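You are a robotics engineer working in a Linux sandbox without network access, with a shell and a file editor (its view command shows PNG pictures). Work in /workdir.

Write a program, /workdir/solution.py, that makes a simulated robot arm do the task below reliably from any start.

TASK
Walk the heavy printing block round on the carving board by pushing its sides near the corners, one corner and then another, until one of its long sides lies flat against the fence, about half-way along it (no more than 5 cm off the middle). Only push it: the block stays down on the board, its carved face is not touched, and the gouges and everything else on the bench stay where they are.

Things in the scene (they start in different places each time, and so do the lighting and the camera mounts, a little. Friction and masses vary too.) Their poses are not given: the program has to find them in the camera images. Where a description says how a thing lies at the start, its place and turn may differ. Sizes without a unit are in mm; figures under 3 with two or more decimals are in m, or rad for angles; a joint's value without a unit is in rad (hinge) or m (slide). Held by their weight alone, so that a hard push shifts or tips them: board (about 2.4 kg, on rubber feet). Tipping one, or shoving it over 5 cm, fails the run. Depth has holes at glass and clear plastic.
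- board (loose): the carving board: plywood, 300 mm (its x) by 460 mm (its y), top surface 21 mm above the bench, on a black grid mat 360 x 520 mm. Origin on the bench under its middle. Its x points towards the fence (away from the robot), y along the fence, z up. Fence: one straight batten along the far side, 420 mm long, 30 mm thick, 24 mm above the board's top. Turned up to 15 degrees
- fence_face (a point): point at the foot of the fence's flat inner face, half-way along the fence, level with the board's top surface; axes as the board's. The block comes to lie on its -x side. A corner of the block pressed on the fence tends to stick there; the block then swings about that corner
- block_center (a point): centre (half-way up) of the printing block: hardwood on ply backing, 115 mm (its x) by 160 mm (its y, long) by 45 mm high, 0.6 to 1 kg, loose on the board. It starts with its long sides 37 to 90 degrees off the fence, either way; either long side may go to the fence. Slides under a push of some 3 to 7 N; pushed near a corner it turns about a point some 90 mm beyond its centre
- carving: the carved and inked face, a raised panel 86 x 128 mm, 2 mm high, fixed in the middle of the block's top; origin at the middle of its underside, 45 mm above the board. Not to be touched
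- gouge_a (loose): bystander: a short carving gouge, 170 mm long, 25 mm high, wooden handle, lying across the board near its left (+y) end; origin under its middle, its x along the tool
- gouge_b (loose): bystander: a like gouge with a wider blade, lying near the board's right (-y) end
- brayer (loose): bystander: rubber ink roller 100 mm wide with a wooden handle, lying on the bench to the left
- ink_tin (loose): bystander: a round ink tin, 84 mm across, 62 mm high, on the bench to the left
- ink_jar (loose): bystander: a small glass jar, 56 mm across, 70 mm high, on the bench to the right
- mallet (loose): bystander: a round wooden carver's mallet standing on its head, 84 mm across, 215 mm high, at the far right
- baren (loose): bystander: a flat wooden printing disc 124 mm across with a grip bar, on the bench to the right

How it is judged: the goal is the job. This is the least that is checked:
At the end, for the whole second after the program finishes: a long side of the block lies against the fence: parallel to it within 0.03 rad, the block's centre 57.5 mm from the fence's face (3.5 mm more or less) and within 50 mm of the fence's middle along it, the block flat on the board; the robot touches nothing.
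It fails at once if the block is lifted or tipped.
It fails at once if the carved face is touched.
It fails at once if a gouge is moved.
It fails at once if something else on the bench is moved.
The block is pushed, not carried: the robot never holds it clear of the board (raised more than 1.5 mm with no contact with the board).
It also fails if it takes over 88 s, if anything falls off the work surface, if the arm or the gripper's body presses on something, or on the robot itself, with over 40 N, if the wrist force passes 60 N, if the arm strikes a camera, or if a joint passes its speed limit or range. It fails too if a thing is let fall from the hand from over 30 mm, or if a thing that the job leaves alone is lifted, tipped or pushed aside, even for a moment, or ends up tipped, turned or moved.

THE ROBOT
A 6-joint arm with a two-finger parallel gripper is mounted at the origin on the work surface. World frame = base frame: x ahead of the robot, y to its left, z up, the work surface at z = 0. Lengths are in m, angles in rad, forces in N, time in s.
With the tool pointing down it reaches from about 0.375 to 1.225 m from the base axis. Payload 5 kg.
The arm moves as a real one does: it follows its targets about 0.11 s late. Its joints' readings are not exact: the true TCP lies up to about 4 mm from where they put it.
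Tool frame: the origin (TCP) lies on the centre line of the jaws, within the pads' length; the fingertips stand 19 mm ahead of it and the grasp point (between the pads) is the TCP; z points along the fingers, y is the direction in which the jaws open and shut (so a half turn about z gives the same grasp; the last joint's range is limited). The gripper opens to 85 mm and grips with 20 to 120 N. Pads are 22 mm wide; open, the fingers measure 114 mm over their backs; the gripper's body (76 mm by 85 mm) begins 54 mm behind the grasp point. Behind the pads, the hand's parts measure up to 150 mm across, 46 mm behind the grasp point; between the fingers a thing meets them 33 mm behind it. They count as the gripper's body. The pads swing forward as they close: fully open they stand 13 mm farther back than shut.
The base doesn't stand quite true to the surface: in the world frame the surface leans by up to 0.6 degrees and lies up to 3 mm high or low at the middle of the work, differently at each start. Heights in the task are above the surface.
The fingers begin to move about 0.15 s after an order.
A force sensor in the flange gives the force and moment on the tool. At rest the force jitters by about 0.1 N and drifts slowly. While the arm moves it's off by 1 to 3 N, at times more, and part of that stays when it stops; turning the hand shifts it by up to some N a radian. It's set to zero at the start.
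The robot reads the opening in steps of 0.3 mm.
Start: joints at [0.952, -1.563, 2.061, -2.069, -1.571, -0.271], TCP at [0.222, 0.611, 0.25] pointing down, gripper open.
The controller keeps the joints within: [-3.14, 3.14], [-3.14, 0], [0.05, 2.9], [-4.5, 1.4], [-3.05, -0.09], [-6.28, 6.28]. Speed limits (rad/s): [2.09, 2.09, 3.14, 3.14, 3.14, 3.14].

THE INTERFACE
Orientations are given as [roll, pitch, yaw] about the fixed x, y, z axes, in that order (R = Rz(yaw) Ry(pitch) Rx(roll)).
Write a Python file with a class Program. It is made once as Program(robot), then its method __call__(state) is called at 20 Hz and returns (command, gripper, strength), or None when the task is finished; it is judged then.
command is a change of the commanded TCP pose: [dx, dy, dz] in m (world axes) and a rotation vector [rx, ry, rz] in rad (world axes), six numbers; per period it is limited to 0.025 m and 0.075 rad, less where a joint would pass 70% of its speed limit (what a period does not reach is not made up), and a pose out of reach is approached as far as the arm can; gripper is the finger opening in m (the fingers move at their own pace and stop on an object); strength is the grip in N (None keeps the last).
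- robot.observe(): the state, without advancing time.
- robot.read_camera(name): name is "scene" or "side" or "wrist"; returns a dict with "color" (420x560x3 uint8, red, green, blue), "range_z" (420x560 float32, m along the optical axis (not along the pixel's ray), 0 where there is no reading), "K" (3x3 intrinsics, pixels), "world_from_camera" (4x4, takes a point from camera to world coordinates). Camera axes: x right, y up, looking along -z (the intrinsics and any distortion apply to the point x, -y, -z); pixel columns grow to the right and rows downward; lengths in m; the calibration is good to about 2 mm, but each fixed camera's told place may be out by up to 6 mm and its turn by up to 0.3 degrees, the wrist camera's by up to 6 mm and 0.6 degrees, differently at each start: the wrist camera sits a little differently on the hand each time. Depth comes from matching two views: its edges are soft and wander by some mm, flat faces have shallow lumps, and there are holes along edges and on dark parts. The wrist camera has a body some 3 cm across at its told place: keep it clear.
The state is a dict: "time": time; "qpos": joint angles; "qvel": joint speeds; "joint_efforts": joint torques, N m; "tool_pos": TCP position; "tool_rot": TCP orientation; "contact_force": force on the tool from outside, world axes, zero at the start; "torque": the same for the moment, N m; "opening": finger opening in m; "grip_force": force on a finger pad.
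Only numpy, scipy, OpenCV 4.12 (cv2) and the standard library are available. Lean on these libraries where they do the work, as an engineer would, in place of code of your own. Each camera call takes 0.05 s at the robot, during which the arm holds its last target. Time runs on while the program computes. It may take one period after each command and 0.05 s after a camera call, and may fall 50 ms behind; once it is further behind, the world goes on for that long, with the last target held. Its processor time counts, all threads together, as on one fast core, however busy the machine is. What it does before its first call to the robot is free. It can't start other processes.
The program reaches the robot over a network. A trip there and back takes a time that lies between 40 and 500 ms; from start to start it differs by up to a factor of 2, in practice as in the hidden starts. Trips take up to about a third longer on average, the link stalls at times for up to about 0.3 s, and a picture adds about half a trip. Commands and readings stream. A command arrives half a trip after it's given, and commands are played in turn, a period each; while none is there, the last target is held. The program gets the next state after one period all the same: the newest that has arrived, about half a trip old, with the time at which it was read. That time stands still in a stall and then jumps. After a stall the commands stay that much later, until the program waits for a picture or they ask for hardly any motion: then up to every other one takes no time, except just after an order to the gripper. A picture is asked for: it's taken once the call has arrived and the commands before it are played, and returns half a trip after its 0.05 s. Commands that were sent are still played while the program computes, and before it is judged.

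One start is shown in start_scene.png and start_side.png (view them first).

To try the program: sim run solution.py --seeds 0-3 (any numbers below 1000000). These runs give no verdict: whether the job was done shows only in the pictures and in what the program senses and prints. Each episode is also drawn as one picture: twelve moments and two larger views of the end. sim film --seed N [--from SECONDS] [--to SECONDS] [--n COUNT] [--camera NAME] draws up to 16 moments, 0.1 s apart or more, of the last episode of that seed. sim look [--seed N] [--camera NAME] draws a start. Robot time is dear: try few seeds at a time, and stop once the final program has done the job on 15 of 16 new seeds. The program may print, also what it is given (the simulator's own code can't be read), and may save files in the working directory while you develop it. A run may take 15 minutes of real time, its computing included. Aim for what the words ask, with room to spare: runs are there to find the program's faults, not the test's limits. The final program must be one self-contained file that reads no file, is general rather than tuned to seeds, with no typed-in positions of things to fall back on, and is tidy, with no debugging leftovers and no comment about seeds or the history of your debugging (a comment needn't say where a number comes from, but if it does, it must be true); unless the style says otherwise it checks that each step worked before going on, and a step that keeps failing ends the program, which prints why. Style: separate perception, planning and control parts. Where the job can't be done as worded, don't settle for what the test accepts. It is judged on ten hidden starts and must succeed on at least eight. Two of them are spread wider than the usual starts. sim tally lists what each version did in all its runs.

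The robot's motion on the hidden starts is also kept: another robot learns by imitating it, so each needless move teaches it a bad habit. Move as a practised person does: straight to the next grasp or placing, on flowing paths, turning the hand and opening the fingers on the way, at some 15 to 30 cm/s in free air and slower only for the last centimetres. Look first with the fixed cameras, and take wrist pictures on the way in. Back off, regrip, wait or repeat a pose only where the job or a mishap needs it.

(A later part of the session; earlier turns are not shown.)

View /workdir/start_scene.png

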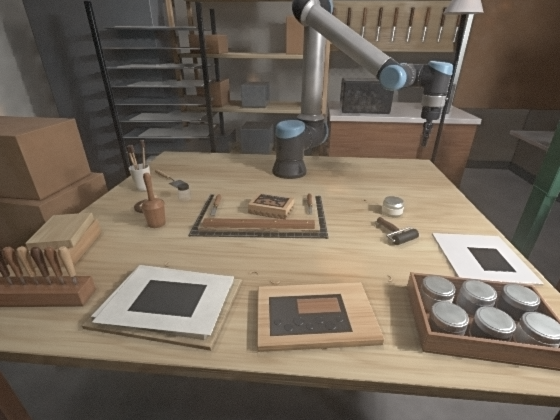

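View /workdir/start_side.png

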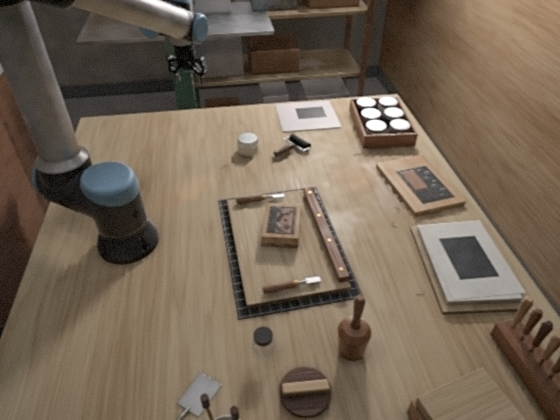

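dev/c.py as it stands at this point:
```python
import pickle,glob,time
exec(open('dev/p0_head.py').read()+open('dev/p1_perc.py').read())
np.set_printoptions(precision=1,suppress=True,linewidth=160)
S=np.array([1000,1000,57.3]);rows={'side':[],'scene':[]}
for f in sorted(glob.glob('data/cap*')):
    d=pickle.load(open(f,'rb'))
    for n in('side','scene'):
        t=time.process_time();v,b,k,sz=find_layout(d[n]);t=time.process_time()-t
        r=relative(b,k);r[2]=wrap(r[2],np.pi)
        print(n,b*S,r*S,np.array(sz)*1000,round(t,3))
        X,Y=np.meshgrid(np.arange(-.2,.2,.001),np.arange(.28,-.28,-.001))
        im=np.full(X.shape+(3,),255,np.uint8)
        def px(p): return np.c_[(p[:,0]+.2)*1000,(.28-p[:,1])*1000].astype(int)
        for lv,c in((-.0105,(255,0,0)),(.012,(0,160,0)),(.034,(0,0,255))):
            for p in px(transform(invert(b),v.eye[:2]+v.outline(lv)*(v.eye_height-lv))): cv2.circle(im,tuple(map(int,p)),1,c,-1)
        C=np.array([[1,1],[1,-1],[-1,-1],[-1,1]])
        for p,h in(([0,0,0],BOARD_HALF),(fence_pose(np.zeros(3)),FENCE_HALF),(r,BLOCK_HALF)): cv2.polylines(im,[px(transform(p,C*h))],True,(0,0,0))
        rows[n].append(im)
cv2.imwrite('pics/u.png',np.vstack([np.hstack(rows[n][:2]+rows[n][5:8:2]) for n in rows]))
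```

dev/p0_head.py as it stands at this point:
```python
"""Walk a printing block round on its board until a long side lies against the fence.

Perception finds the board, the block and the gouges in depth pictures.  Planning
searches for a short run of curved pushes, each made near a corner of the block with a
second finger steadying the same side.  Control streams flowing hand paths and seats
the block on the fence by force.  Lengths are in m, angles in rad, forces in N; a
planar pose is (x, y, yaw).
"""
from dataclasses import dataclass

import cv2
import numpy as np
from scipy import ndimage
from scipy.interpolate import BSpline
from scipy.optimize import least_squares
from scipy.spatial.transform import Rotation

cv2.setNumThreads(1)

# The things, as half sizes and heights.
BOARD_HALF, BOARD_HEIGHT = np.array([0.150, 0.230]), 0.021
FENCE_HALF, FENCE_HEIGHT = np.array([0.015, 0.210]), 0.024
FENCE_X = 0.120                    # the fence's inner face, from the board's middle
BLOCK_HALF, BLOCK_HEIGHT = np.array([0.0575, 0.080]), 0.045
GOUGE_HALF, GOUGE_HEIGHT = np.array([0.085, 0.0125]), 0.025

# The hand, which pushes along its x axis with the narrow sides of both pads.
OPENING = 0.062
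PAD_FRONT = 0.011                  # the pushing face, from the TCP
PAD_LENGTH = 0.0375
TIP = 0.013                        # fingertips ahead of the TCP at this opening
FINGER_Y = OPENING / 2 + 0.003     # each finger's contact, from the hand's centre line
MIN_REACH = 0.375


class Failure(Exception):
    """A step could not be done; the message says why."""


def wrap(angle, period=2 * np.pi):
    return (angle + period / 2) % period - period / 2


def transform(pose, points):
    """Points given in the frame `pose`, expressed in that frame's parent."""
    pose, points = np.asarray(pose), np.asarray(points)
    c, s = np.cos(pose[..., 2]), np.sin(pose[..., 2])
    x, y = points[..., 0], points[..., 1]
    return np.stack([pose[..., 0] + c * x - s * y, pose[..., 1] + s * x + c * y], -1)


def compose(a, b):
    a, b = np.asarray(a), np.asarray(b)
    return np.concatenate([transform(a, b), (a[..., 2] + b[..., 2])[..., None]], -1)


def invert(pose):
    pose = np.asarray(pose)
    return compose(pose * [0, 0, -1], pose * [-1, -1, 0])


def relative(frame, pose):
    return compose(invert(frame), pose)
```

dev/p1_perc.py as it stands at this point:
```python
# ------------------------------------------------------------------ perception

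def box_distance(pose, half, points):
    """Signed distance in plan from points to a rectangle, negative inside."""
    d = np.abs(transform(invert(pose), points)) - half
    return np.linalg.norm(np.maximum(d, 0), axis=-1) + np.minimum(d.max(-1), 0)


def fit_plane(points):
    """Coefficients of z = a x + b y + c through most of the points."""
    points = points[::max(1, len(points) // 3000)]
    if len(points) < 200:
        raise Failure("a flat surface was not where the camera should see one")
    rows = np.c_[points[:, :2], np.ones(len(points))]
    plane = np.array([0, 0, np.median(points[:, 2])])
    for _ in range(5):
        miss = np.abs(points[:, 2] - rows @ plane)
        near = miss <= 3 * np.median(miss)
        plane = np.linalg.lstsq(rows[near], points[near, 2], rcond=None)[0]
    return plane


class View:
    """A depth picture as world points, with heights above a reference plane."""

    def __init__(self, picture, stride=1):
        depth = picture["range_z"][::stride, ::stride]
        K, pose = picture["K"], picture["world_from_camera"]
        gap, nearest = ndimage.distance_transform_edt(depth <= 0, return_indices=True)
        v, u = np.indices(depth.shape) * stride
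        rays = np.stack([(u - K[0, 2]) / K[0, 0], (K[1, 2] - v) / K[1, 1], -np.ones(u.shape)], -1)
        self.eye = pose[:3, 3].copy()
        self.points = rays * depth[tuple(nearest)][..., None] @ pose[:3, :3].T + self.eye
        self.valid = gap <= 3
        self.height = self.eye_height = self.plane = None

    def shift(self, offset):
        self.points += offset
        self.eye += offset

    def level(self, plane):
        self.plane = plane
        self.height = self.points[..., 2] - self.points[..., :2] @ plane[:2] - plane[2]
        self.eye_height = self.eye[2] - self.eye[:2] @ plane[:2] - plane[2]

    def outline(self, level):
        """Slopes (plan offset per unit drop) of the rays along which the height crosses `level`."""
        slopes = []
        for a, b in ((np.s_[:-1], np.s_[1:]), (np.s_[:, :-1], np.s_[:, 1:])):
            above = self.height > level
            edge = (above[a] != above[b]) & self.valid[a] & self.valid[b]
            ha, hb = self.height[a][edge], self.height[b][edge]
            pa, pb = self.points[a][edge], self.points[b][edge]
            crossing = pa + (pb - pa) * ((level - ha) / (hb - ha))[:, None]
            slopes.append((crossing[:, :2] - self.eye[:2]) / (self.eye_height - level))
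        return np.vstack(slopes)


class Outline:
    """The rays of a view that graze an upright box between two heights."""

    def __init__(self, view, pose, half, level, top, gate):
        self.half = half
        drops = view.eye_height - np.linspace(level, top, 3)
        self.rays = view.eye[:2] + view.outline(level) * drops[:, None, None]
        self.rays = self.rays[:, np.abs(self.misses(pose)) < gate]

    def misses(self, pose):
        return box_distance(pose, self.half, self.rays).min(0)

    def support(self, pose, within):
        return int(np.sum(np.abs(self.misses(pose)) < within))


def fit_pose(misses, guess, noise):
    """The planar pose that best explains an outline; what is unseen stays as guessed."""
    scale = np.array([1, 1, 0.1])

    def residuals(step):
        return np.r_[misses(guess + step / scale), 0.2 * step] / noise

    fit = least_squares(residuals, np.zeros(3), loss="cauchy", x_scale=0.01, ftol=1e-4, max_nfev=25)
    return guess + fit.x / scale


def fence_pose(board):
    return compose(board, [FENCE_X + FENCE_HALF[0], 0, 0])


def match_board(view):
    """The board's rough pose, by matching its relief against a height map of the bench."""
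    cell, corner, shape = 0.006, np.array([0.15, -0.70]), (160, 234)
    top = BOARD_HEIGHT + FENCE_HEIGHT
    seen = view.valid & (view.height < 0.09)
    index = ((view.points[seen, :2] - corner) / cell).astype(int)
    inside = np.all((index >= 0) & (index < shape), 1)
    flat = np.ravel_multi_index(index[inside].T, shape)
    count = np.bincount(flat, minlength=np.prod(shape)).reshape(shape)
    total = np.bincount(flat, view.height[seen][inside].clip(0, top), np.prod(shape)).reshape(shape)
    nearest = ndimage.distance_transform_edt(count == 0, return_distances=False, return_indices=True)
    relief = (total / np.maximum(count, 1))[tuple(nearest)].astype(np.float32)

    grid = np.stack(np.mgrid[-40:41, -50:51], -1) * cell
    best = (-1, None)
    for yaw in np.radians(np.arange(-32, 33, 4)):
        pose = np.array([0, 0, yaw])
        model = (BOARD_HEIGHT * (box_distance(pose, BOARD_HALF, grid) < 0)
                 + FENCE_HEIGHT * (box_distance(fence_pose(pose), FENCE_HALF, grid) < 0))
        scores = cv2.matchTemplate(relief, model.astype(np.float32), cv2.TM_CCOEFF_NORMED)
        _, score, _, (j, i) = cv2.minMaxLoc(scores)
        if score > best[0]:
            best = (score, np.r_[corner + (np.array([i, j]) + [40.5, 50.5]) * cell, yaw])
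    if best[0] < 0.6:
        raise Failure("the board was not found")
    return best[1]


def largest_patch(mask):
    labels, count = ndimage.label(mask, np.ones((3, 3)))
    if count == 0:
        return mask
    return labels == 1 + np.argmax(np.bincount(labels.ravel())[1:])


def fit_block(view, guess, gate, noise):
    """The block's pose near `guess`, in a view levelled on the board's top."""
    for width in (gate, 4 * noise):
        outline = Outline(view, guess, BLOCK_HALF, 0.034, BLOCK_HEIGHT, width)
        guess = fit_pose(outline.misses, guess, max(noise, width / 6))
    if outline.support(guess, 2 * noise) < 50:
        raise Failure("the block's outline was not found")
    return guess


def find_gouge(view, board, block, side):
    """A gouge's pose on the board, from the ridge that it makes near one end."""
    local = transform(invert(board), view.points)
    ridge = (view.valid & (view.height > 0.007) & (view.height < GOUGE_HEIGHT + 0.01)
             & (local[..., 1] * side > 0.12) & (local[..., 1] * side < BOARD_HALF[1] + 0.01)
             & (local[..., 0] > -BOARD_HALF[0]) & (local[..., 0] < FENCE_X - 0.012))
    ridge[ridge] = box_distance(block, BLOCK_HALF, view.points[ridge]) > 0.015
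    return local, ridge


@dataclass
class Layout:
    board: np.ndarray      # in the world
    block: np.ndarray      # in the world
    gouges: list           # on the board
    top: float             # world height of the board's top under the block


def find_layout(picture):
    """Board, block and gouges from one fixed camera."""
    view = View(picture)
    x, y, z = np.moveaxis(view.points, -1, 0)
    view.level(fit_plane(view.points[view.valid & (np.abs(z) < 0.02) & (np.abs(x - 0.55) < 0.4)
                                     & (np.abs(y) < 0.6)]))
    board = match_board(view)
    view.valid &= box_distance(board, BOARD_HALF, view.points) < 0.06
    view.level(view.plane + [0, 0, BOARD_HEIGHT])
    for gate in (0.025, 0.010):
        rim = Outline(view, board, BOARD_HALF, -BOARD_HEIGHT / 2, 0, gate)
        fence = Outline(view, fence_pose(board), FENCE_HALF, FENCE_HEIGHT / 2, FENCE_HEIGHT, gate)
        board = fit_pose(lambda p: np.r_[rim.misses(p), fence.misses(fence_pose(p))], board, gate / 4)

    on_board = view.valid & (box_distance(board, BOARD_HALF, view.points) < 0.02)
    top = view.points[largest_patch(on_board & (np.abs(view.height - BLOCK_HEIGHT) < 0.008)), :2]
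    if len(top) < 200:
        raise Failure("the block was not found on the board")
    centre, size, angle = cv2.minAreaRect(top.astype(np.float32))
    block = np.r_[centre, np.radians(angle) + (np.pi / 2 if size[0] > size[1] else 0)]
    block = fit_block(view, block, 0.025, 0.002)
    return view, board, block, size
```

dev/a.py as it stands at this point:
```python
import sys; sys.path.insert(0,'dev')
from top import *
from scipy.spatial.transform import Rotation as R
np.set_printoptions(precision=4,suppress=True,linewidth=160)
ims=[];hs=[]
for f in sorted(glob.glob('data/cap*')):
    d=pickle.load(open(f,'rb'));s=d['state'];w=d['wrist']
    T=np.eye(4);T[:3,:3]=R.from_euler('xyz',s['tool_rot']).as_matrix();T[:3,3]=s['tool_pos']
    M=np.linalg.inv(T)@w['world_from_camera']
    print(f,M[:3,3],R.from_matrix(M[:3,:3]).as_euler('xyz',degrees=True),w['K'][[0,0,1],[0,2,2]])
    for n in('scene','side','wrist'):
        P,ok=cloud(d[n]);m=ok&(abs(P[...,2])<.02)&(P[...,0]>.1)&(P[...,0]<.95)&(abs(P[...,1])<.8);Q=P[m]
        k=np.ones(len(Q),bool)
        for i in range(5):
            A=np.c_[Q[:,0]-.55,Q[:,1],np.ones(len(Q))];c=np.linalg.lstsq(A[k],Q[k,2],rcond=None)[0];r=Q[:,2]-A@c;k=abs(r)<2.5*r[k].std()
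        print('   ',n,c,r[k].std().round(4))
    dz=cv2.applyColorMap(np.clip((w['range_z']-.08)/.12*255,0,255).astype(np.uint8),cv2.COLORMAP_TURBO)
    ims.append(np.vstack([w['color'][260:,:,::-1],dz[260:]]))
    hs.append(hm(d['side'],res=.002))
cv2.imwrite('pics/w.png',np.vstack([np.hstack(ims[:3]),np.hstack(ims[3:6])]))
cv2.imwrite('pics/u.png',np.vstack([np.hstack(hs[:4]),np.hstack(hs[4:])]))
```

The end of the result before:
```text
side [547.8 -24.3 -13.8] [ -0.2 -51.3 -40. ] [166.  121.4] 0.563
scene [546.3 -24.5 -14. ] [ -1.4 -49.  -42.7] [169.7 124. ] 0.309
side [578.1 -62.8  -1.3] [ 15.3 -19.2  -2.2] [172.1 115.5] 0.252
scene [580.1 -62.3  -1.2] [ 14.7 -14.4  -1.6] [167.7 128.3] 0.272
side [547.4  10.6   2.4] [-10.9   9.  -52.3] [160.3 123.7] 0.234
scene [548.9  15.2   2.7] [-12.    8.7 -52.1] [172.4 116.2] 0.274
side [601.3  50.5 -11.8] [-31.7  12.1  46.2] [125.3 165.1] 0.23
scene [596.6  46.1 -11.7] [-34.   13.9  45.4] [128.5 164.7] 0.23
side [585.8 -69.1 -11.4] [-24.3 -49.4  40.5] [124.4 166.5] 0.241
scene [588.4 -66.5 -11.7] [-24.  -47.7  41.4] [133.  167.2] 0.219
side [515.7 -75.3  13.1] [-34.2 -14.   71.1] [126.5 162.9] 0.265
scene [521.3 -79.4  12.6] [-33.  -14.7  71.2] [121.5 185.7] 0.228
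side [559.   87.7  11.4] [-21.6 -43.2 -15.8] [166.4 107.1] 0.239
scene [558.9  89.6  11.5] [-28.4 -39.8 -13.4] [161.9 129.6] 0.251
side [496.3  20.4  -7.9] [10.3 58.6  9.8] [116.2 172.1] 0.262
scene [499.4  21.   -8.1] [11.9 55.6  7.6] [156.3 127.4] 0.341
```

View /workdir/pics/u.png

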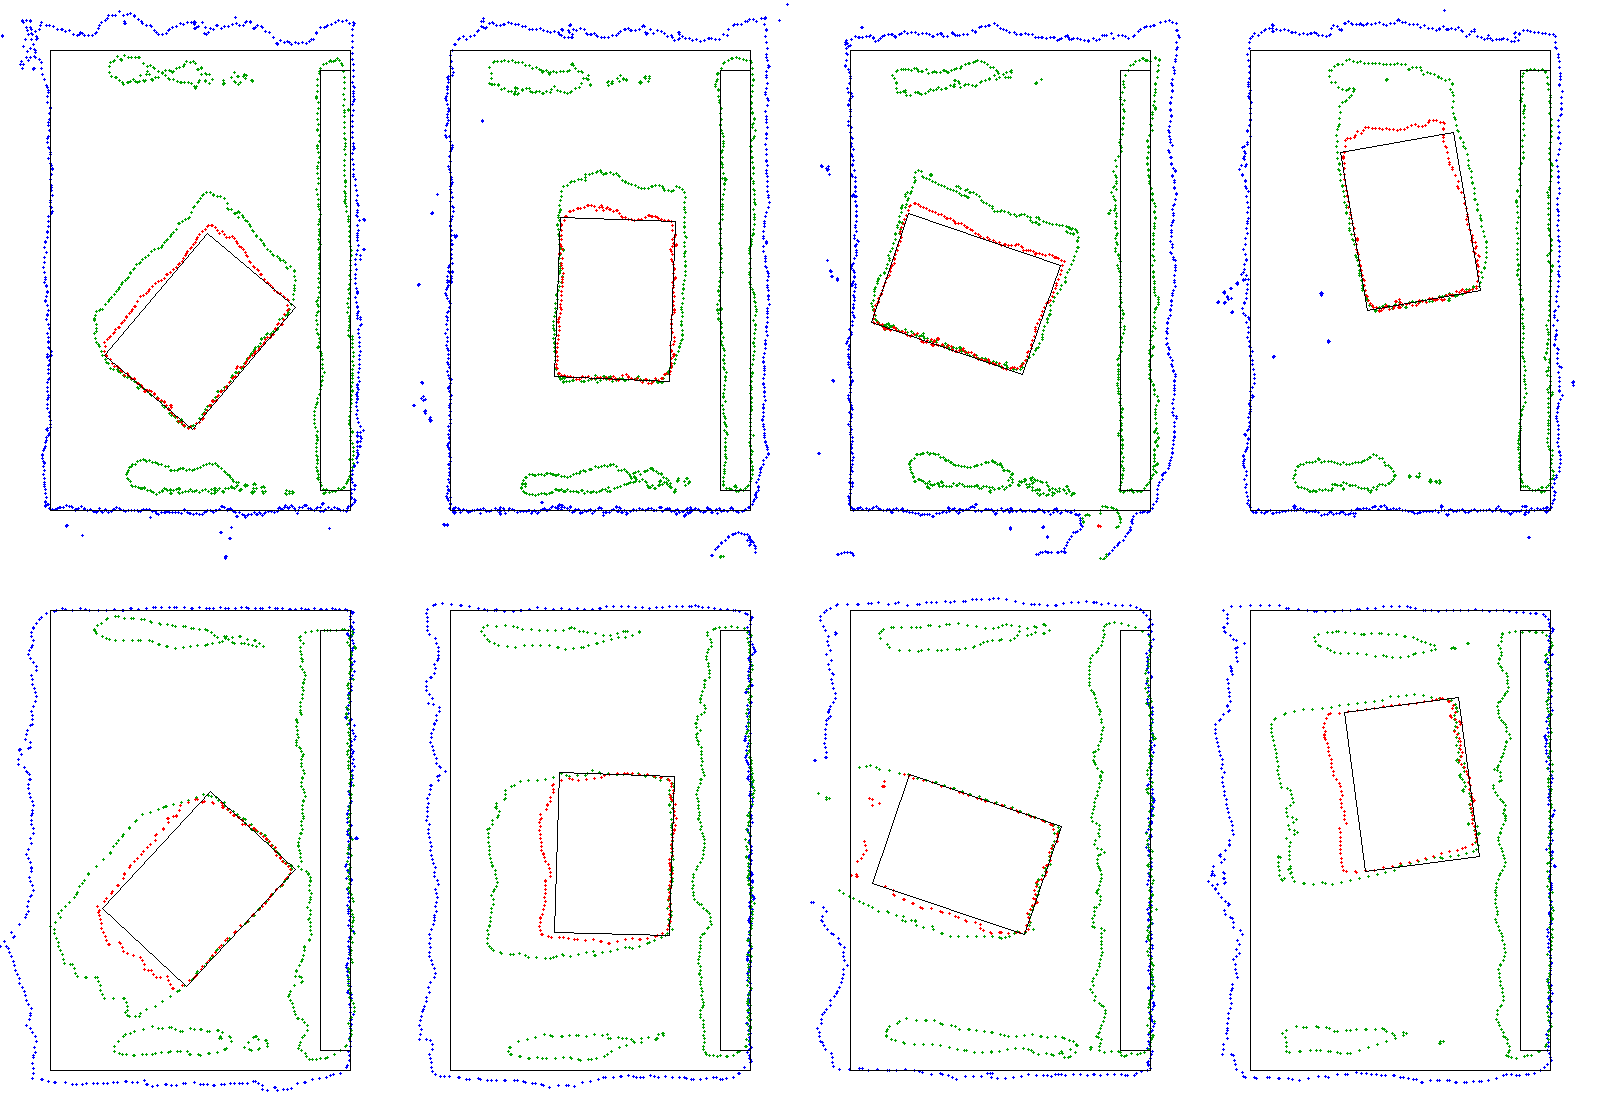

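```bash
cd /workdir; python3 - <<'E'
s=open('dev/p0_head.py').read()
s=s[:s.index('# The hand, which')]+'''# The hand pushes along its x axis, with the narrow sides of both pads.
OPENING = 0.040
PAD_FRONT = 0.011                  # the pushing face, from the TCP
PAD_LENGTH = 0.0375
PAD_OUTER = OPENING / 2 + 0.007    # each pad's outer edge, from the hand's centre line
TIP = 0.017                        # fingertips ahead of the TCP at this opening


'''+s[s.index('class Failure'):]
open('dev/p0_head.py','w').write(s)
s=open('dev/p1_perc.py').read()
s=s[:s.index('def find_gouge')]+'''def gouge_ridge(view, board, block, side):
    """Points, in the board's frame, of the ridge that a gouge makes near one end."""
    points = view.points[view.valid & (view.height > 0.009) & (view.height < GOUGE_HEIGHT + 0.008)]
    x, y = transform(invert(board), points).T
    keep = ((y * side > 0.12) & (y * side < BOARD_HALF[1]) & (x > -BOARD_HALF[0]) & (x < FENCE_X - 0.03))
    for rise in np.linspace(0, BLOCK_HEIGHT, 4):       # drop the block and the smear behind it
        along = (rise - (points[:, 2] - view.level_at(points))) / view.eye_height
        keep &= box_distance(block, BLOCK_HALF, points[:, :2] + (view.eye[:2] - points[:, :2]) * along[:, None]) > 0.010
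    return np.c_[x, y][keep]


def gouge_limit(ridge, side):
    """The line (outward normal's angle, offset) that runs along a gouge's inner flank."""
    if len(ridge) < 20:
        raise Failure("a gouge was not found on the board")
    x, y = ridge.T
    line = least_squares(lambda p: np.r_[y - p[0] - p[1] * x, 0.05 * p[1]], [np.median(y), 0],
                         loss="cauchy", f_scale=0.008).x
    tilt = np.arctan(line[1])
    return tilt + side * np.pi / 2, side * line[0] * np.cos(tilt) - GOUGE_HALF[1]


@dataclass
class Layout:
    board: np.ndarray      # in the world
    block: np.ndarray      # on the board
    gouges: list           # limits on the board, see gouge_limit
    plane: np.ndarray      # the board's top in the world

    def top_at(self, xy):
        return xy @ self.plane[:2] + self.plane[2]


def survey_view(picture):
    """Board, block, gouge ridges and the board's top, as one fixed camera sees them."""
    view = View(picture)
    x, y, z = np.moveaxis(view.points, -1, 0)
    bench = view.valid & (np.abs(z) < 0.02) & (np.abs(x - 0.55) < 0.4) & (np.abs(y) < 0.6)
    view.level(fit_plane(view.points[bench]))
    board = match_board(view)
    view.crop(np.linalg.norm(view.points[..., :2] - board[:2], axis=-1) < 0.32)
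    view.level(view.plane + [0, 0, BOARD_HEIGHT])
    for gate in (0.025, 0.010):
        rim = Outline(view, board, BOARD_HALF, -BOARD_HEIGHT / 2, 0, gate)
        fence = Outline(view, fence_pose(board), FENCE_HALF, FENCE_HEIGHT / 2, FENCE_HEIGHT, gate)
        board = fit_pose(lambda p: np.r_[rim.misses(p), fence.misses(fence_pose(p))], board, gate / 4)

    on_board = view.valid & (box_distance(board, BOARD_HALF, view.points) < 0.02)
    top = view.points[largest_patch(on_board & (np.abs(view.height - BLOCK_HEIGHT) < 0.008)), :2]
    if len(top) < 200:
        raise Failure("the block was not found on the board")
    centre, size, angle = cv2.minAreaRect(top.astype(np.float32))
    block = np.r_[centre, np.radians(angle) + (np.pi / 2 if size[0] > size[1] else 0)]
    block = fit_block(view, block, 0.025, 0.002)
    ridges = [gouge_ridge(view, board, block, side) for side in (1, -1)]
    return board, relative(board, block), ridges, view.plane


def survey(pictures):
    """The layout, averaged over the fixed cameras that could make it out."""
    results, trouble = [], None
    for picture in pictures:
        try:
            results.append(survey_view(picture))
        except Failure as failure:
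            trouble = failure
    if not results:
        raise trouble
    boards, blocks, ridges, planes = zip(*results)
    blocks = np.array(blocks)
    blocks[:, 2] = blocks[0, 2] + wrap(blocks[:, 2] - blocks[0, 2], np.pi)
    agree = (np.linalg.norm(blocks[:, :2] - blocks[0, :2], axis=1) < 0.015) & (np.abs(blocks[:, 2] - blocks[0, 2]) < 0.15)
    gouges = [gouge_limit(np.vstack(ridge), side) for ridge, side in zip(zip(*ridges), (1, -1))]
    return Layout(np.mean(np.array(boards)[agree], 0), blocks[agree].mean(0), gouges, np.mean(planes, 0))


def densest(values, width=0.001):
    """The value round which most of the values crowd."""
    values = np.sort(values)
    ends = np.searchsorted(values, values + width)
    first = np.argmax(ends - np.arange(len(values)))
    return values[first:ends[first]].mean()


class WristCamera:
    """Wrist pictures, corrected for the camera's seat by the pads that they show."""

    def __init__(self):
        self.correction = None

    def view(self, picture, hand):
        """`hand` is (x, y, z, yaw) of the downward tool; its own pixels are marked invalid."""
        view = View(picture, stride=2)
        axes = Rotation.from_euler("xyz", [np.pi, 0, hand[3]]).as_matrix()
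        local = (view.points - hand[:3]) @ axes
        if self.correction is None:
            self.correction = self.measure_seat(local[view.valid])
        view.shift(axes @ self.correction)
        x, y, z = np.moveaxis(local + self.correction, -1, 0)
        own = (z < TIP - PAD_LENGTH) | ((z < TIP + 0.002) & (np.abs(x) < PAD_FRONT - 0.001)
                                        & (np.abs(np.abs(y) - PAD_OUTER) < 0.010))
        view.valid &= ~ndimage.binary_dilation(own, iterations=5)
        return view

    @staticmethod
    def measure_seat(local):
        x, y, z = local.T
        near = (np.abs(x) < 0.025) & (np.abs(y) < PAD_OUTER + 0.010)
        pads = near & (z > TIP - 0.028) & (z < TIP - 0.010)
        if pads.sum() < 100:
            raise Failure("the wrist camera does not see the fingers")
        front = densest(x[pads & (x > 0)])
        inner = densest(y[pads & (y < 0) & (x < front - 0.002)])
        face = near & (np.abs(y - inner) < 0.001) & (x < front) & (x > front - 0.012) & (z < TIP)
        root = np.percentile(z[face], 2)
        correction = np.array([PAD_FRONT - front, -OPENING / 2 - inner, TIP - PAD_LENGTH - root])
        if np.abs(correction).max() > 0.012:
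            raise Failure("the fingers are not where the wrist camera should see them")
        return correction


def measure_block(view, layout, guess):
    """The block's world pose in a wrist view, which is left levelled on the board's top."""
    view.level(layout.plane)
    top = (view.valid & (np.abs(view.height - BLOCK_HEIGHT) < 0.015)
           & (box_distance(guess, BLOCK_HALF, view.points) < 0))
    if top.sum() < 500:
        raise Failure("the block is not where the wrist camera should see it")
    view.level(layout.plane + [0, 0, np.median(view.height[top]) - BLOCK_HEIGHT - CARVING_HEIGHT / 2])
    return fit_block(view, guess, 0.025, 0.001)


def measure_fence(view, board):
    """The board's pose as refined by the fence in a levelled view; None if too little of it shows."""
    outline = Outline(view, fence_pose(board), FENCE_HALF, FENCE_HEIGHT / 2, FENCE_HEIGHT, 0.010)
    if outline.rays.shape[1] < 80:
        return None
    return fit_pose(lambda p: outline.misses(fence_pose(p)), board, 0.001)


'''
s=s.replace('''    def level(self, plane):
        self.plane = plane
        self.height = self.points[..., 2] - self.points[..., :2] @ plane[:2] - plane[2]
        self.eye_height = self.eye[2] - self.eye[:2] @ plane[:2] - plane[2]
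''','''    def crop(self, mask):
        window = ndimage.find_objects(mask.astype(int))[0]
        self.points, self.valid = self.points[window], (self.valid & mask)[window]

    def level_at(self, points):
        return points[..., :2] @ self.plane[:2] + self.plane[2]

    def level(self, plane):
        self.plane = plane
        self.height = self.points[..., 2] - self.level_at(self.points)
        self.eye_height = self.eye[2] - self.level_at(self.eye)
''')
open('dev/p1_perc.py','w').write(s)
s=open('dev/p0_head.py').read()
s=s.replace("GOUGE_HALF, G","CARVING_HEIGHT = 0.002\nGOUGE_HALF, G")
open('dev/p0_head.py','w').write(s)
E
cat > dev/p2_plan.py <<'E'
# -------------------------------------------------------------------- planning
#
# All poses are on the board.  A push on side k works in that side's frame: the block's
# frame turned by k quarter turns, x being the pushing direction.  The block slides
# along an arc, given as a twist (advance, drift, turn).  With an ellipsoidal limit
# surface that twist asks for a force whose line crosses the side at `force_line`; as
# long as this lies between the two pads and the force is inside their friction cone,
# the block stays square to the hand and follows it.

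GYRATION = 0.075           # the limit surface's ratio of friction torque to friction force
MAX_DRIFT = 0.36           # sideways over forward force at the pads
CORNER_INSET = 0.012, 0.034  # nearest and farthest that the outer pad sits from the corner
LINE_MARGIN = 0.009        # the force line keeps this far inside the pads' outer edges
STANDOFF = 0.014           # gap to the side at which the fingers come down
LAST_ANGLE = np.radians(3.5)  # the hand stops turning this far short of square to the fence
MAX_SWING = np.radians(30)
MAX_OFF_MIDDLE = 0.030
PUSH_COST = 3.0            # costs are roughly in seconds


@dataclass
class Push:
    side: int
    twist: np.ndarray
    offset: float          # the hand's place along the side
    last: bool = False     # ends with a corner on the fence, about which the block then swings


def side_frame(block, side):
    return block + np.multiply.outer(side, [0, 0, np.pi / 2])


def side_size(side):
    """Distance from the centre to a side, and half of that side's length."""
    return BLOCK_HALF[side % 2], BLOCK_HALF[1 - side % 2]


def along_arc(twist):
    """The pose reached by a constant twist."""
    advance, drift, turn = np.moveaxis(twist, -1, 0)
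    chord = np.sinc(turn / (2 * np.pi))
    c, s = chord * np.cos(turn / 2), chord * np.sin(turn / 2)
    return np.stack([c * advance - s * drift, s * advance + c * drift, turn], -1)


def arc_to(pose):
    """The constant twist that reaches a pose."""
    x, y, turn = np.moveaxis(pose, -1, 0)
    chord = np.sinc(turn / (2 * np.pi))
    c, s = np.cos(turn / 2) / chord, np.sin(turn / 2) / chord
    return np.stack([c * x + s * y, c * y - s * x, turn], -1)


def force_line(side, twist):
    return -(GYRATION ** 2 * twist[..., 2] + side_size(side)[0] * twist[..., 1]) / twist[..., 0]


def line_range(side):
    """How far from a side's middle the force line of a push near its corner can lie."""
    half = side_size(side)[1]
    return (np.maximum(half - CORNER_INSET[1] - 2 * PAD_OUTER + LINE_MARGIN, 0),
            half - CORNER_INSET[0] - LINE_MARGIN)


def hand_offset(side, line):
    """Where to put the hand: near the corner, with the force line between its pads."""
    reach = side_size(side)[1] - PAD_OUTER
    return np.copysign(np.clip(np.abs(line) + 0.004, reach - CORNER_INSET[1], reach - CORNER_INSET[0]), line)


def hand_on_side(side, offset, gap=0.0):
    """The hand's pose in a side's frame."""
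    x, y = np.broadcast_arrays(-(side_size(side)[0] + PAD_FRONT + gap), offset)
    return np.stack([x, y, np.zeros_like(x)], -1)


def extent(yaw):
    """How far the block reaches from its centre along x when it is turned by `yaw`."""
    return BLOCK_HALF[0] * np.abs(np.cos(yaw)) + BLOCK_HALF[1] * np.abs(np.sin(yaw))


def leaning_pose(angle, along):
    """The pose with one corner on the fence from which a swing ends `along` off its middle."""
    corner = np.sign(angle) * BLOCK_HALF[1]
    angle, along, corner = np.broadcast_arrays(angle, along, corner)
    pivot = np.stack([np.full_like(angle, FENCE_X), along - corner, angle], -1)
    return compose(pivot, np.stack([np.full_like(angle, -BLOCK_HALF[0]), corner, 0 * angle], -1))


def shortfall(value, wanted, least):
    """A cost that rises from 0 at `wanted` to 1 at `least`."""
    return np.maximum((wanted - value) / (wanted - least), 0) ** 2


@dataclass
class States:
    """Where a number of pushes can bring the block; one row per outcome."""
    block: np.ndarray
    hand: np.ndarray
    cost: np.ndarray
    first: np.ndarray      # the opening push, as an index into the planner's table

    def take(self, rows):
        return States(self.block[rows], self.hand[rows], self.cost[rows], self.first[rows])


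class Planner:
    """Searches, one push deeper at a time, for the cheapest way to the fence."""

    # Clearances of the block from the fence, the board's near edge and the two gouges.
    LEAST = np.array([0.004, 0.000, 0.014, 0.014])
    WANTED = np.array([0.014, 0.012, 0.035, 0.035])
    BEAM = 250

    def __init__(self):
        sides, twists = [], []
        for side in range(4):
            low, high = line_range(side)
            for line in np.outer([1, -1], np.linspace(low + 0.006, high - 0.003, 3)).ravel():
                for drift in np.linspace(-0.28, 0.28, 5):
                    turn = -(line + side_size(side)[0] * drift) / GYRATION ** 2
                    sides.append(side)
                    twists.append([1, drift, turn])
        lengths = np.arange(0.012, 0.121, 0.012)
        self.shape = (len(sides), len(lengths))
        self.side = np.repeat(sides, len(lengths))
        self.twist = (np.array(twists)[:, None] * lengths[:, None]).reshape(-1, 3)
        self.offset = hand_offset(self.side, force_line(self.side, self.twist))
        turned = side_frame(np.zeros(3), self.side)
        moved = compose(turned, along_arc(self.twist))
        self.motion = moved - turned
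        self.hand_start = compose(turned, hand_on_side(self.side, self.offset, STANDOFF))
        self.hand_end = compose(moved, hand_on_side(self.side, self.offset))
        self.cost = self.push_cost(self.side, self.twist)

        angles = np.radians([5, 8, 12, 17, 23, 29])
        angle, along = np.meshgrid(np.r_[angles, -angles], np.linspace(-1, 1, 9) * MAX_OFF_MIDDLE)
        self.goal = leaning_pose(angle.ravel(), along.ravel())
        self.goal_cost = 2.5 * (along.ravel() / MAX_OFF_MIDDLE) ** 2 + 1.5 * np.abs(angle.ravel())
        self.limits = self.board = self.least = None

    def next_push(self, layout, hand):
        """The first push of the best plan, and the number of pushes in that plan."""
        self.board = layout.board
        self.limits = np.array([(0, FENCE_X), (np.pi, BOARD_HALF[0]), *layout.gouges])
        self.least = np.minimum(self.LEAST, self.clearances(layout.block) - 0.001)
        push = self.swing_only(layout.block)
        if push:
            return push, 1
        states = States(layout.block[None], relative(layout.board, hand)[None], np.zeros(1), np.array([-1]))
        best = (np.inf, None, 0)
        for count in range(1, 7):
            cost, row, push = self.best_finish(states)
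            if cost < best[0]:
                i = states.first[row]
                best = (cost, push if i < 0 else Push(self.side[i], self.twist[i], self.offset[i]), count)
            states = states.take(states.cost + 2.6 * PUSH_COST < best[0])
            if not len(states.cost):
                break
            states = self.expand(states)
        if best[1] is None:
            raise Failure("no run of pushes reaches the fence clear of the gouges")
        return best[1:]

    def clearances(self, block):
        normal, offset = self.limits.T
        return (offset - block[..., :1] * np.cos(normal) - block[..., 1:2] * np.sin(normal)
                - extent(block[..., 2:] - normal))

    def clearance_cost(self, clearance):
        cost = shortfall(clearance, self.WANTED, self.least) @ [1.0, 1.0, 2.0, 2.0]
        return np.where(np.all(clearance >= self.least, -1), cost, np.inf)

    @staticmethod
    def push_cost(side, twist):
        low, high = line_range(side)
        line = np.abs(force_line(side, twist))
        return (PUSH_COST + twist[..., 0] / 0.06 + 1.2 * (twist[..., 1] / twist[..., 0] / MAX_DRIFT) ** 2
                + shortfall(high - line, 0.008, 0) + shortfall(line - low, 0.008, 0))

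    def travel_cost(self, hand, start):
        radius = np.linalg.norm(transform(self.board, start), axis=-1)
        return (np.abs(wrap(start[..., 2] - hand[..., 2])) / 2
                + np.where(radius > 0.345, 4 * shortfall(radius, 0.385, 0.345), np.inf))

    def expand(self, states):
        """Everything that one more push leads to, keeping the cheapest of like outcomes."""
        x, y, yaw = states.block.T
        promise = states.cost + 25 * np.abs(y) + 4 * np.abs(wrap(yaw, np.pi))
        states = states.take(np.argsort(promise)[:self.BEAM])
        block = compose(states.block[:, None], self.motion)
        risk = self.clearance_cost(self.clearances(block)).reshape(-1, *self.shape)
        cost = states.cost[:, None] + self.cost + np.maximum.accumulate(risk, -1).reshape(len(block), -1)
        row, i = np.nonzero(np.isfinite(cost))
        cost = cost[row, i] + self.travel_cost(states.hand[row], compose(states.block[row], self.hand_start[i]))
        order = np.argsort(cost)[:np.isfinite(cost).sum()]
        row, i, cost = row[order], i[order], cost[order]
        block = block[row, i]
        cell = np.round(np.c_[block[:, :2] / 0.006, wrap(block[:, 2], np.pi) / 0.06]).astype(int)
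        keep = np.unique(cell @ [1, 1000, 1000000], return_index=True)[1]
        row, i = row[keep], i[keep]
        return States(block[keep], compose(states.block[row], self.hand_end[i]), cost[keep],
                      np.where(states.first[row] < 0, i, states.first[row]))

    def best_finish(self, states):
        """The cheapest last push from any of the states: total cost, the state's row, the push."""
        start = states.block.copy()
        start[:, 2] = wrap(start[:, 2], np.pi)
        rows = np.nonzero((np.abs(start[:, 2]) < 1.3) & (np.abs(start[:, 1]) < 0.12))[0]
        twist = arc_to(relative(start[rows, None], self.goal))
        row, goal = np.nonzero((twist[..., 0] > 0.005) & (np.abs(twist[..., 1]) < MAX_DRIFT * twist[..., 0]))
        twist, row = twist[row, goal], rows[row]
        line = force_line(0, twist)
        low, high = line_range(0)
        trailing = line * np.sign(self.goal[goal, 2])
        fits = (trailing > low) & (trailing < high)
        if not fits.any():
            return np.inf, 0, None
        twist, row, goal, offset = twist[fits], row[fits], goal[fits], hand_offset(0, line[fits])

        way = compose(start[row, None], along_arc(twist[:, None] * np.linspace(0.25, 1, 4)[:, None]))
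        clearance = self.clearances(way).min(1)
        clearance[:, 0] = np.where(clearance[:, 0] > -0.001, 1, -1)
        cost = (states.cost[row] + self.push_cost(0, twist) + self.goal_cost[goal] + self.clearance_cost(clearance)
                + self.travel_cost(states.hand[row], compose(start[row], hand_on_side(0, offset, STANDOFF))))
        i = np.argmin(cost)
        return cost[i], row[i], Push(self.fence_side(states.block[row[i]]), twist[i], offset[i], last=True)

    def swing_only(self, block):
        """The last push for a block that already has a corner all but on the fence, if it has."""
        angle, gap = wrap(block[2], np.pi), self.clearances(block)[0]
        along = block[1] - leaning_pose(angle, 0.0)[1]
        if gap > 0.007 or abs(angle) > MAX_SWING or abs(along) > MAX_OFF_MIDDLE + 0.005:
            return None
        twist = gap * np.array([np.cos(angle), -np.sin(angle), 0])
        return Push(self.fence_side(block), twist, hand_offset(0, np.copysign(0.03, angle)), last=True)

    @staticmethod
    def fence_side(block):
        """The long side that faces away from the fence."""
        return 0 if np.cos(block[2]) > 0 else 2


E
cat > dev/d.py <<'E'
import pickle,glob,time,sys
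exec(''.join(open('dev/'+f).read() for f in('p0_head.py','p1_perc.py','p2_plan.py')))
np.set_printoptions(precision=1,suppress=True,linewidth=160)
S=np.array([1000,1000,57.3]);P=Planner()
def play(L,noise=0,rng=None,v=True):
    hand=np.array([.22,.61,1.22]);ts=[]
    for n in range(8):
        t=time.process_time();p,c=P.next_push(L,hand);ts.append(time.process_time()-t)
        e=compose(side_frame(L.block,p.side),along_arc(p.twist));hand=compose(L.board,compose(e,hand_on_side(p.side,p.offset)))
        L.block=side_frame(e,-p.side)
        if noise: L.block=L.block+rng.normal(size=3)*[.002,.002,.025]*noise
        b=L.block.copy();b[2]=wrap(b[2],np.pi)
        if v:print('   ',c,'side',p.side,p.twist*S,'off %.0f'%(p.offset*1e3),'->',b*S,P.clearances(b)*1e3,'%.2fs'%ts[-1])
        if p.last: return n+1,ts
    return 9,ts
if __name__=='__main__':
  for f in sorted(glob.glob('data/cap*')):
    d=pickle.load(open(f,'rb'))
    t=time.process_time();L=survey([d['side'],d['scene']]);t=time.process_time()-t
    print(L.board*S,L.block*S,np.array(L.gouges).ravel()*[57.3,1e3,57.3,1e3],round(t,2))
    play(L)
E
OMP_NUM_THREADS=1 OPENBLAS_NUM_THREADS=1 python3 dev/d.py
```

```text
[547.1 -24.4 -13.9] [ -0.8 -50.1 138.6] [ 86.1 189.6 -92.3 192.1] 2.36
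    2 side 3 [ 72.  -10.1  32.8] off -19 -> [38.2 10.1 -8.6] [ 13.  119.4  92.6 117.9] 0.02s
    1 side 2 [13.8  0.7  0.6] off -19 -> [51.9  8.8 -8. ] [ -0.  133.9  93.4 117.7] 0.00s
[579.1 -62.6  -1.3] [ 15.  -16.8 178.1] [ 93.4 187.7 -86.2 191.6] 0.36
    1 side 2 [40.3  9.6 -3.1] off -19 -> [55.7 -9.7 -5. ] [  0.  141.5 113.1  90.4] 0.00s
[548.2  12.9   2.5] [-11.3   9.  127.7] [ 93.6 175.7 -81.9 179.7] 0.45
    2 side 3 [36.  -5.  16.4] off -19 -> [ 17.3  31.3 -35.9] [  9.2  73.8  47.3 110.8] 0.02s
    1 side 2 [30.1 -5.7 18.9] off -41 -> [ 41.6  12.8 -17. ] [  0.  113.2  70.4  89.7] 0.00s
[599.   48.3 -11.8] [-32.7  13.   45.7] [ 83.9 181.2 -87.9 184.3] 1.2
    2 side 3 [48.   0.  -9.7] off 19 -> [ -1.3 -23.3  36.1] [ 27.8  55.1 106.6  62.6] 0.01s
    1 side 0 [ 60.5  -3.2 -31.1] off 41 -> [55.7 -5.3  5. ] [  0.  141.5  91.   94.1] 0.00s
[587.1 -67.8 -11.5] [-24.  -48.4  40.9] [ 91.6 182.7 -90.1 180.6] 0.33
    1 side 0 [ 80.   -0.6 -28.9] off 40 -> [ 47.1 -13.7  12. ] [ -0.  124.2 108.5  76.7] 0.00s
[518.5 -77.4  12.8] [-33.7 -14.2  71.1] [ 96.6 188.8 -95.2 189.5] 0.34
    2 side 0 [ 72.  -10.1  47. ] off -41 -> [-29.5  56.3 -61.9] [ 51.9  22.8  46.6 150.9] 0.08s
    1 side 2 [107.8  -1.9  56.9] off -41 -> [55.7 -2.2 -5. ] [  0.  141.5 107.4 112.2] 0.00s
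[558.9  88.7  11.5] [-24.8 -41.5 165.4] [ 86.2 187.3 -95.3 184. ] 0.33
    2 side 3 [ 60.    0.  -12.1] off 19 -> [ -3.7  14.6 -26.7] [ 36.4  59.   76.9 102.7] 0.01s
    1 side 2 [60.1  7.4 21.7] off -41 -> [55.7  5.3 -5. ] [  0.  141.5  97.1 114.2] 0.00s
[497.8  20.7  -8. ] [11.1 57.1  8.7] [ 89.4 182.3 -87.7 185.8] 0.37
    2 side 3 [60.   0.   3.7] off -10 -> [22.1 -1.9 12.4] [24.6 98.8 93.  94.2] 0.01s
    1 side 0 [33.9 -1.1 -7.4] off 27 -> [55.7  2.2  5. ] [  0.  141.5  94.2 103.1] 0.00s
```

```bash
cd /workdir; cat > dev/p3_ctrl.py <<'E'
# --------------------------------------------------------------------- control
#
# A hand pose is (x, y, z, yaw) of the TCP, pointing down.  A route is a list of hand
# poses, each with the speed at which it is approached.

PERIOD = 0.05
FREE_SPEED, HOP_SPEED, PUSH_SPEED, TOUCH_SPEED, SEAT_SPEED = 0.30, 0.18, 0.06, 0.04, 0.008
TURN_SPEED = 1.35
FORCE_LIMIT = 22.0

# Fingertip heights above the board.
WALK_HEIGHT = 0.032        # on the block's side, but over the gouges and the fence
SEAT_HEIGHT = 0.015        # below the fence's top, so that pressing cannot tip the block
HOP_HEIGHT = 0.090
LOOK_HEIGHT = 0.125


def curve(corners, speed):
    """A route that rounds the corners of a polygon."""
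    n = len(corners)
    knots = np.r_[0, 0, np.linspace(0, 1, n - 1), 1, 1]
    return [(pose, speed) for pose in BSpline(knots, np.array(corners), 2)(np.linspace(0, 1, 12 * n))[1:]]


def sample(start, route, blend):
    """One pose per period along a route, with changes of speed spread over `blend` seconds."""
    poses = np.array([start] + [pose for pose, _ in route])
    steps = np.diff(poses, axis=0)
    spans = np.maximum(np.linalg.norm(steps[:, :3], axis=1) / [speed for _, speed in route],
                       np.abs(steps[:, 3]) / TURN_SPEED)
    times = np.r_[0, np.cumsum(spans)]
    window = np.hanning(round(blend / PERIOD) + 2)[1:-1]
    ticks = np.arange(2 - len(window), np.ceil(times[-1] / PERIOD) + len(window)) * PERIOD
    return np.stack([np.convolve(np.interp(ticks, times, axis), window / window.sum(), "valid")
                     for axis in poses.T], -1)


class Arm:
    """Streams routes to the robot and watches the force on the tool."""

    def __init__(self, state):
        self.state = state
        self.pose = self.measured()
        self.zero = np.zeros(3)

    def measured(self):
        return np.r_[self.state["tool_pos"], self.state["tool_rot"][2]]

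    def force(self):
        return np.asarray(self.state["contact_force"]) - self.zero

    def follow(self, route, stop=None, blend=0.35):
        """Yields the route's commands; returns True if `stop` cut it short."""
        for pose in sample(self.pose, route, blend):
            if stop and stop():
                return True
            step, self.pose = pose - self.pose, pose
            self.state = yield np.r_[step[:3], 0, 0, step[3]], OPENING, None
        return False

    def overloaded(self):
        return np.linalg.norm(self.force()) > FORCE_LIMIT


class Routes:
    """Turns the planner's pushes into routes for the hand."""

    def __init__(self, layout, arm):
        self.layout, self.arm = layout, arm

    def hand(self, on_board, height):
        """The hand over a pose on the board, turned the short way from where it is."""
        x, y, yaw = compose(self.layout.board, on_board)
        yaw = self.arm.pose[3] + wrap(yaw - self.arm.pose[3])
        return np.array([x, y, self.layout.top_at(np.array([x, y])) + height + TIP, yaw])

    def shifted(self, pose, ahead, height):
        x, y = transform(pose[[0, 1, 3]], [ahead, 0])
        return np.array([x, y, self.layout.top_at(np.array([x, y])) + height + TIP, pose[3]])

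    def height(self):
        return self.arm.pose[2] - self.layout.top_at(self.arm.pose[:2]) - TIP

    def contact(self, push):
        """The hand as it first touches the block."""
        pose = compose(side_frame(self.layout.block, push.side), hand_on_side(push.side, push.offset))
        return self.hand(pose, SEAT_HEIGHT if push.last else WALK_HEIGHT)

    def to_look(self, push):
        """From the start to a point over the first push."""
        look = self.shifted(self.contact(push), -STANDOFF, LOOK_HEIGHT)
        bend = self.arm.pose + (look - self.arm.pose) * [0.7, 0.7, 0.2, 0.7]
        return curve([self.arm.pose, bend, look], FREE_SPEED)

    def release(self):
        """Corners that take the fingers back off the block and up."""
        pose = self.arm.pose
        if self.height() > HOP_HEIGHT:
            return [pose]
        return [pose, self.shifted(pose, -STANDOFF, self.height()), self.shifted(pose, -STANDOFF, HOP_HEIGHT)]

    def approach(self, push):
        """Over the block and down beside it, easing into contact."""
        contact = self.contact(push)
        height = SEAT_HEIGHT if push.last else WALK_HEIGHT
        corners = self.release() + [self.shifted(contact, -STANDOFF, h) for h in (HOP_HEIGHT, WALK_HEIGHT, height)]
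        route = curve(corners + [contact], HOP_SPEED)
        return [(pose, min(speed, TOUCH_SPEED + 4 * np.linalg.norm(pose[:3] - contact[:3]))) for pose, speed in route]

    def carry(self, push, frames, contact):
        """The hand's poses while it stays on a side that passes through `frames`."""
        height = SEAT_HEIGHT if push.last else WALK_HEIGHT
        poses = np.array([self.hand(compose(f, hand_on_side(push.side, push.offset)), height) for f in frames])
        poses[:, 3] = contact[3] + wrap(poses[:, 3] - contact[3])
        return poses

    def push(self, push):
        """The route of a push and the block's pose after it."""
        frames = compose(side_frame(self.layout.block, push.side),
                         along_arc(push.twist * np.linspace(0, 1, 25)[1:, None]))
        poses = self.carry(push, frames, self.contact(push))
        return [(pose, PUSH_SPEED) for pose in poses], side_frame(frames[-1], -push.side)

    def swing(self, push, leaning):
        """The route that swings the leaning block flat and presses on, the flat hand and block poses."""
        angle = wrap(leaning[2], np.pi)
        along = leaning[1] - leaning_pose(angle, 0.0)[1]
        angles = np.linspace(angle, np.sign(angle) * min(abs(angle), LAST_ANGLE), 20)
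        frames = leaning_pose(angles, along)
        frames[:, 0] += np.linspace(0, 0.002, 20)
        poses = self.carry(push, frames, self.contact(push))
        flat = np.array([FENCE_X - BLOCK_HALF[0], along, 0])
        left = (BLOCK_HALF[1] + abs(push.offset) - PAD_OUTER) * abs(np.sin(angles[-1])) - 0.002
        poses = np.vstack([poses, self.shifted(poses[-1], left + 0.012, SEAT_HEIGHT)])
        return poses, self.shifted(poses[-2], left, SEAT_HEIGHT), flat

    def to_inspect(self):
        """Off the block and up to where the wrist camera sees both it and the fence."""
        return curve(self.release() + [self.shifted(self.arm.pose, 0.055, LOOK_HEIGHT)], HOP_SPEED)


class Program:
    MAX_PUSHES = 9
    TIME_LIMIT = 75.0

    def __init__(self, robot):
        self.robot = robot
        self.planner = Planner()
        self.camera = WristCamera()
        self.arm = self.layout = self.routes = self.steps = None

    def __call__(self, state):
        try:
            if self.steps is None:
                self.arm = Arm(state)
                self.steps = self.run()
                return next(self.steps)
            return self.steps.send(state)
        except StopIteration:
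            return None
        except Failure as failure:
            print("Stopped:", failure)
            return None

    def run(self):
        self.layout = survey([self.robot.read_camera(name) for name in ("side", "scene")])
        self.routes = Routes(self.layout, self.arm)
        yield from self.move(self.routes.to_look(self.plan()), blend=0.6)
        self.look(anchor=True)
        for _ in range(self.MAX_PUSHES):
            if self.arm.state["time"] > self.TIME_LIMIT:
                break
            push = self.plan()
            if not push.last:
                yield from self.walk(push)
            elif (yield from self.seat(push)):
                return
        yield from self.move(curve(self.routes.release() + [self.arm.pose + [0, 0, 0.08, 0]], HOP_SPEED))
        raise Failure("the block would not come to lie against the fence")

    def plan(self):
        return self.planner.next_push(self.layout, self.arm.pose[[0, 1, 3]])[0]

    def move(self, route, blend=0.35):
        yield from self.arm.follow(route, None, blend)

    def look(self, anchor=False):
        """Updates the layout from a wrist picture; returns whether the fence showed in it."""
        layout = self.layout
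        picture = self.robot.read_camera("wrist")
        view = self.camera.view(picture, self.arm.pose)
        expected = compose(layout.board, layout.block)
        block = measure_block(view, layout, expected)
        if anchor:
            layout.board[:2] += block[:2] - expected[:2]
            layout.plane = view.plane
        board = measure_fence(view, layout.board)
        if board is not None:
            layout.board = board
        layout.block = relative(layout.board, block)
        return board is not None

    def walk(self, push):
        route, expected = self.routes.push(push)
        yield from self.arm.follow(self.routes.approach(push) + route, self.arm.overloaded)
        self.layout.block = expected
        self.look()

    def seat(self, push):
        route, leaning = self.routes.push(push)
        poses, seated, flat = self.routes.swing(push, leaning)
        route += [(pose, PUSH_SPEED) for pose in poses]
        route = self.routes.approach(push) + route
        route = [(pose, min(speed, SEAT_SPEED + 3 * max(np.linalg.norm(pose[:3] - seated[:3]) - 0.006, 0))) for pose, speed in route[:-1]] + [(poses[-1], SEAT_SPEED)]
        self.seated = seated
        pressed = yield from self.arm.follow(route, lambda: np.linalg.norm(self.arm.force()[:2]) > 12)
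        print('pressed', pressed, (self.arm.pose - seated) * 1e3)
        yield from self.move(self.routes.to_inspect())
        self.layout.block = flat
        self.look()
        return True
E
cat > dev/log.py <<'E'

import pickle as _pk, time as _t
np.set_printoptions(precision=1,suppress=True,linewidth=160)
_S=np.array([1000,1000,57.3]);_Base=Program
def _b(b): return np.r_[b[:2],wrap(b[2],np.pi)]*_S
class _Rob:
    def __init__(s,r,p): s.r=r;s.p=p;s.pics=[]
    def read_camera(s,n):
        c=s.r.read_camera(n);import copy
        s.pics.append((n,c,s.p.arm.pose.copy(),copy.deepcopy(s.p.layout),s.r.observe()));return c
    def observe(s): return s.r.observe()
class Program(_Base):
    def __init__(s,r):
        super().__init__(_Rob(r,s));s.log=[]
    def __call__(s,st):
        try: out=super().__call__(st)
        except Exception:
            import traceback;print(traceback.format_exc());out=None
        s.log.append(np.r_[st['time'],s.arm.pose,st['tool_pos'],st['tool_rot'][2],st['contact_force'],st['torque'],st['opening'],st['qpos']])
        if out is None:
            name='run_%d'%int(abs(s.robot.pics[0][1]['world_from_camera'][0,3])*1e6);print(name,'t',st['time'])
            pics=[(n,c,p,l and l.__dict__,o) for n,c,p,l,o in s.robot.pics]
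            _pk.dump((np.array(s.log),pics),open('/workdir/data/%s.pkl'%name,'wb'))
        return out
    def plan(s):
        t=_t.process_time();p=super().plan()
        print('t%.1f plan from'%s.arm.state['time'],_b(s.layout.block),'side',p.side,p.twist*_S,'off %.0f'%(p.offset*1e3),'LAST' if p.last else '','cpu %.2f'%(_t.process_time()-t));return p
    def look(s,*a,**k):
        e=s.layout.block.copy();b=s.layout.board.copy();t=_t.process_time();r=super().look(*a,**k)
        print('   look exp',_b(e),'got',_b(s.layout.block),'dboard',relative(b,s.layout.board)*_S,'fence',r,'clear',s.planner.clearances(s.layout.block)*1e3,'cpu %.2f'%(_t.process_time()-t), s.camera.correction*1e3 if k else '');return r
E
cat > dev/mk.sh <<'E'
cd /workdir; cat dev/p0_head.py dev/p1_perc.py dev/p2_plan.py dev/p3_ctrl.py > solution.py; cat solution.py dev/log.py > dev/logged.py
E
sh dev/mk.sh; sim run dev/logged.py --seeds 3-3
```

```text
seed 3: ran (5.75 s, 0.54 s of it while the program computed)
  peaks (forces smoothed over 0.04 s; joint_speed as a share of its limit): {'wrist_N': 1.31, 'joint_speed': 0.36}
  printed:
    t0.0 plan from [-13.3   2.8 -54.1] side 3 [36.  -5.  16.4] off -19  cpu 0.18
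    Stopped: the fingers are not where the wrist camera should see them
    run_329463 t 4.0417
seed 3 drawn, picture: /workdir/pics/film_9_3.png
1 run
```

```bash
cd /workdir; cat > dev/e.py <<'E'
import pickle,glob,time,sys
exec(open('solution.py').read())
np.set_printoptions(precision=1,suppress=True,linewidth=160)
log,pics=pickle.load(open('data/%s.pkl'%sys.argv[1],'rb'))
n,w,hand,L,o=pics[2]
print(hand*1e3,o['tool_pos']*1e3,o['opening'])
v=View(w);Q=(v.points[w['range_z']>0]-hand[:3])@Rotation.from_euler("xyz", [np.pi, 0, hand[3]]).as_matrix()*1e3
im=np.full((500,1120,3),255,np.uint8)
def pl(a,b,c,ox,oy):
    col=cv2.applyColorMap(np.clip(c,0,255).astype(np.uint8)[:,None],cv2.COLORMAP_TURBO)[:,0]
    i=(b*5+oy).astype(int);j=(a*5+ox).astype(int);m=(i>=0)&(i<500)&(j>=0)&(j<1120);im[i[m],j[m]]=col[m]
    for t in range(-60,61,10):
        cv2.line(im,(ox+t*5,oy-3),(ox+t*5,oy+3),(0,0,0));cv2.line(im,(ox-3,oy+t*5),(ox+3,oy+t*5),(0,0,0))
pl(Q[:,1],Q[:,2],Q[:,0]*6+128,300,300);pl(Q[:,0],Q[:,2],Q[:,1]*2+128,850,300)
dz=cv2.applyColorMap(np.clip((w['range_z']-.08)/.25*255,0,255).astype(np.uint8),cv2.COLORMAP_TURBO)
cv2.imwrite('pics/w.png',np.vstack([np.hstack([w['color'][...,::-1],dz]),im]))
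E
python3 dev/e.py run_329463
```

View /workdir/pics/w.png

```text
[463.1 -63.8 158.7 664.2] [463.  -63.7 158.7] 0.039984
```

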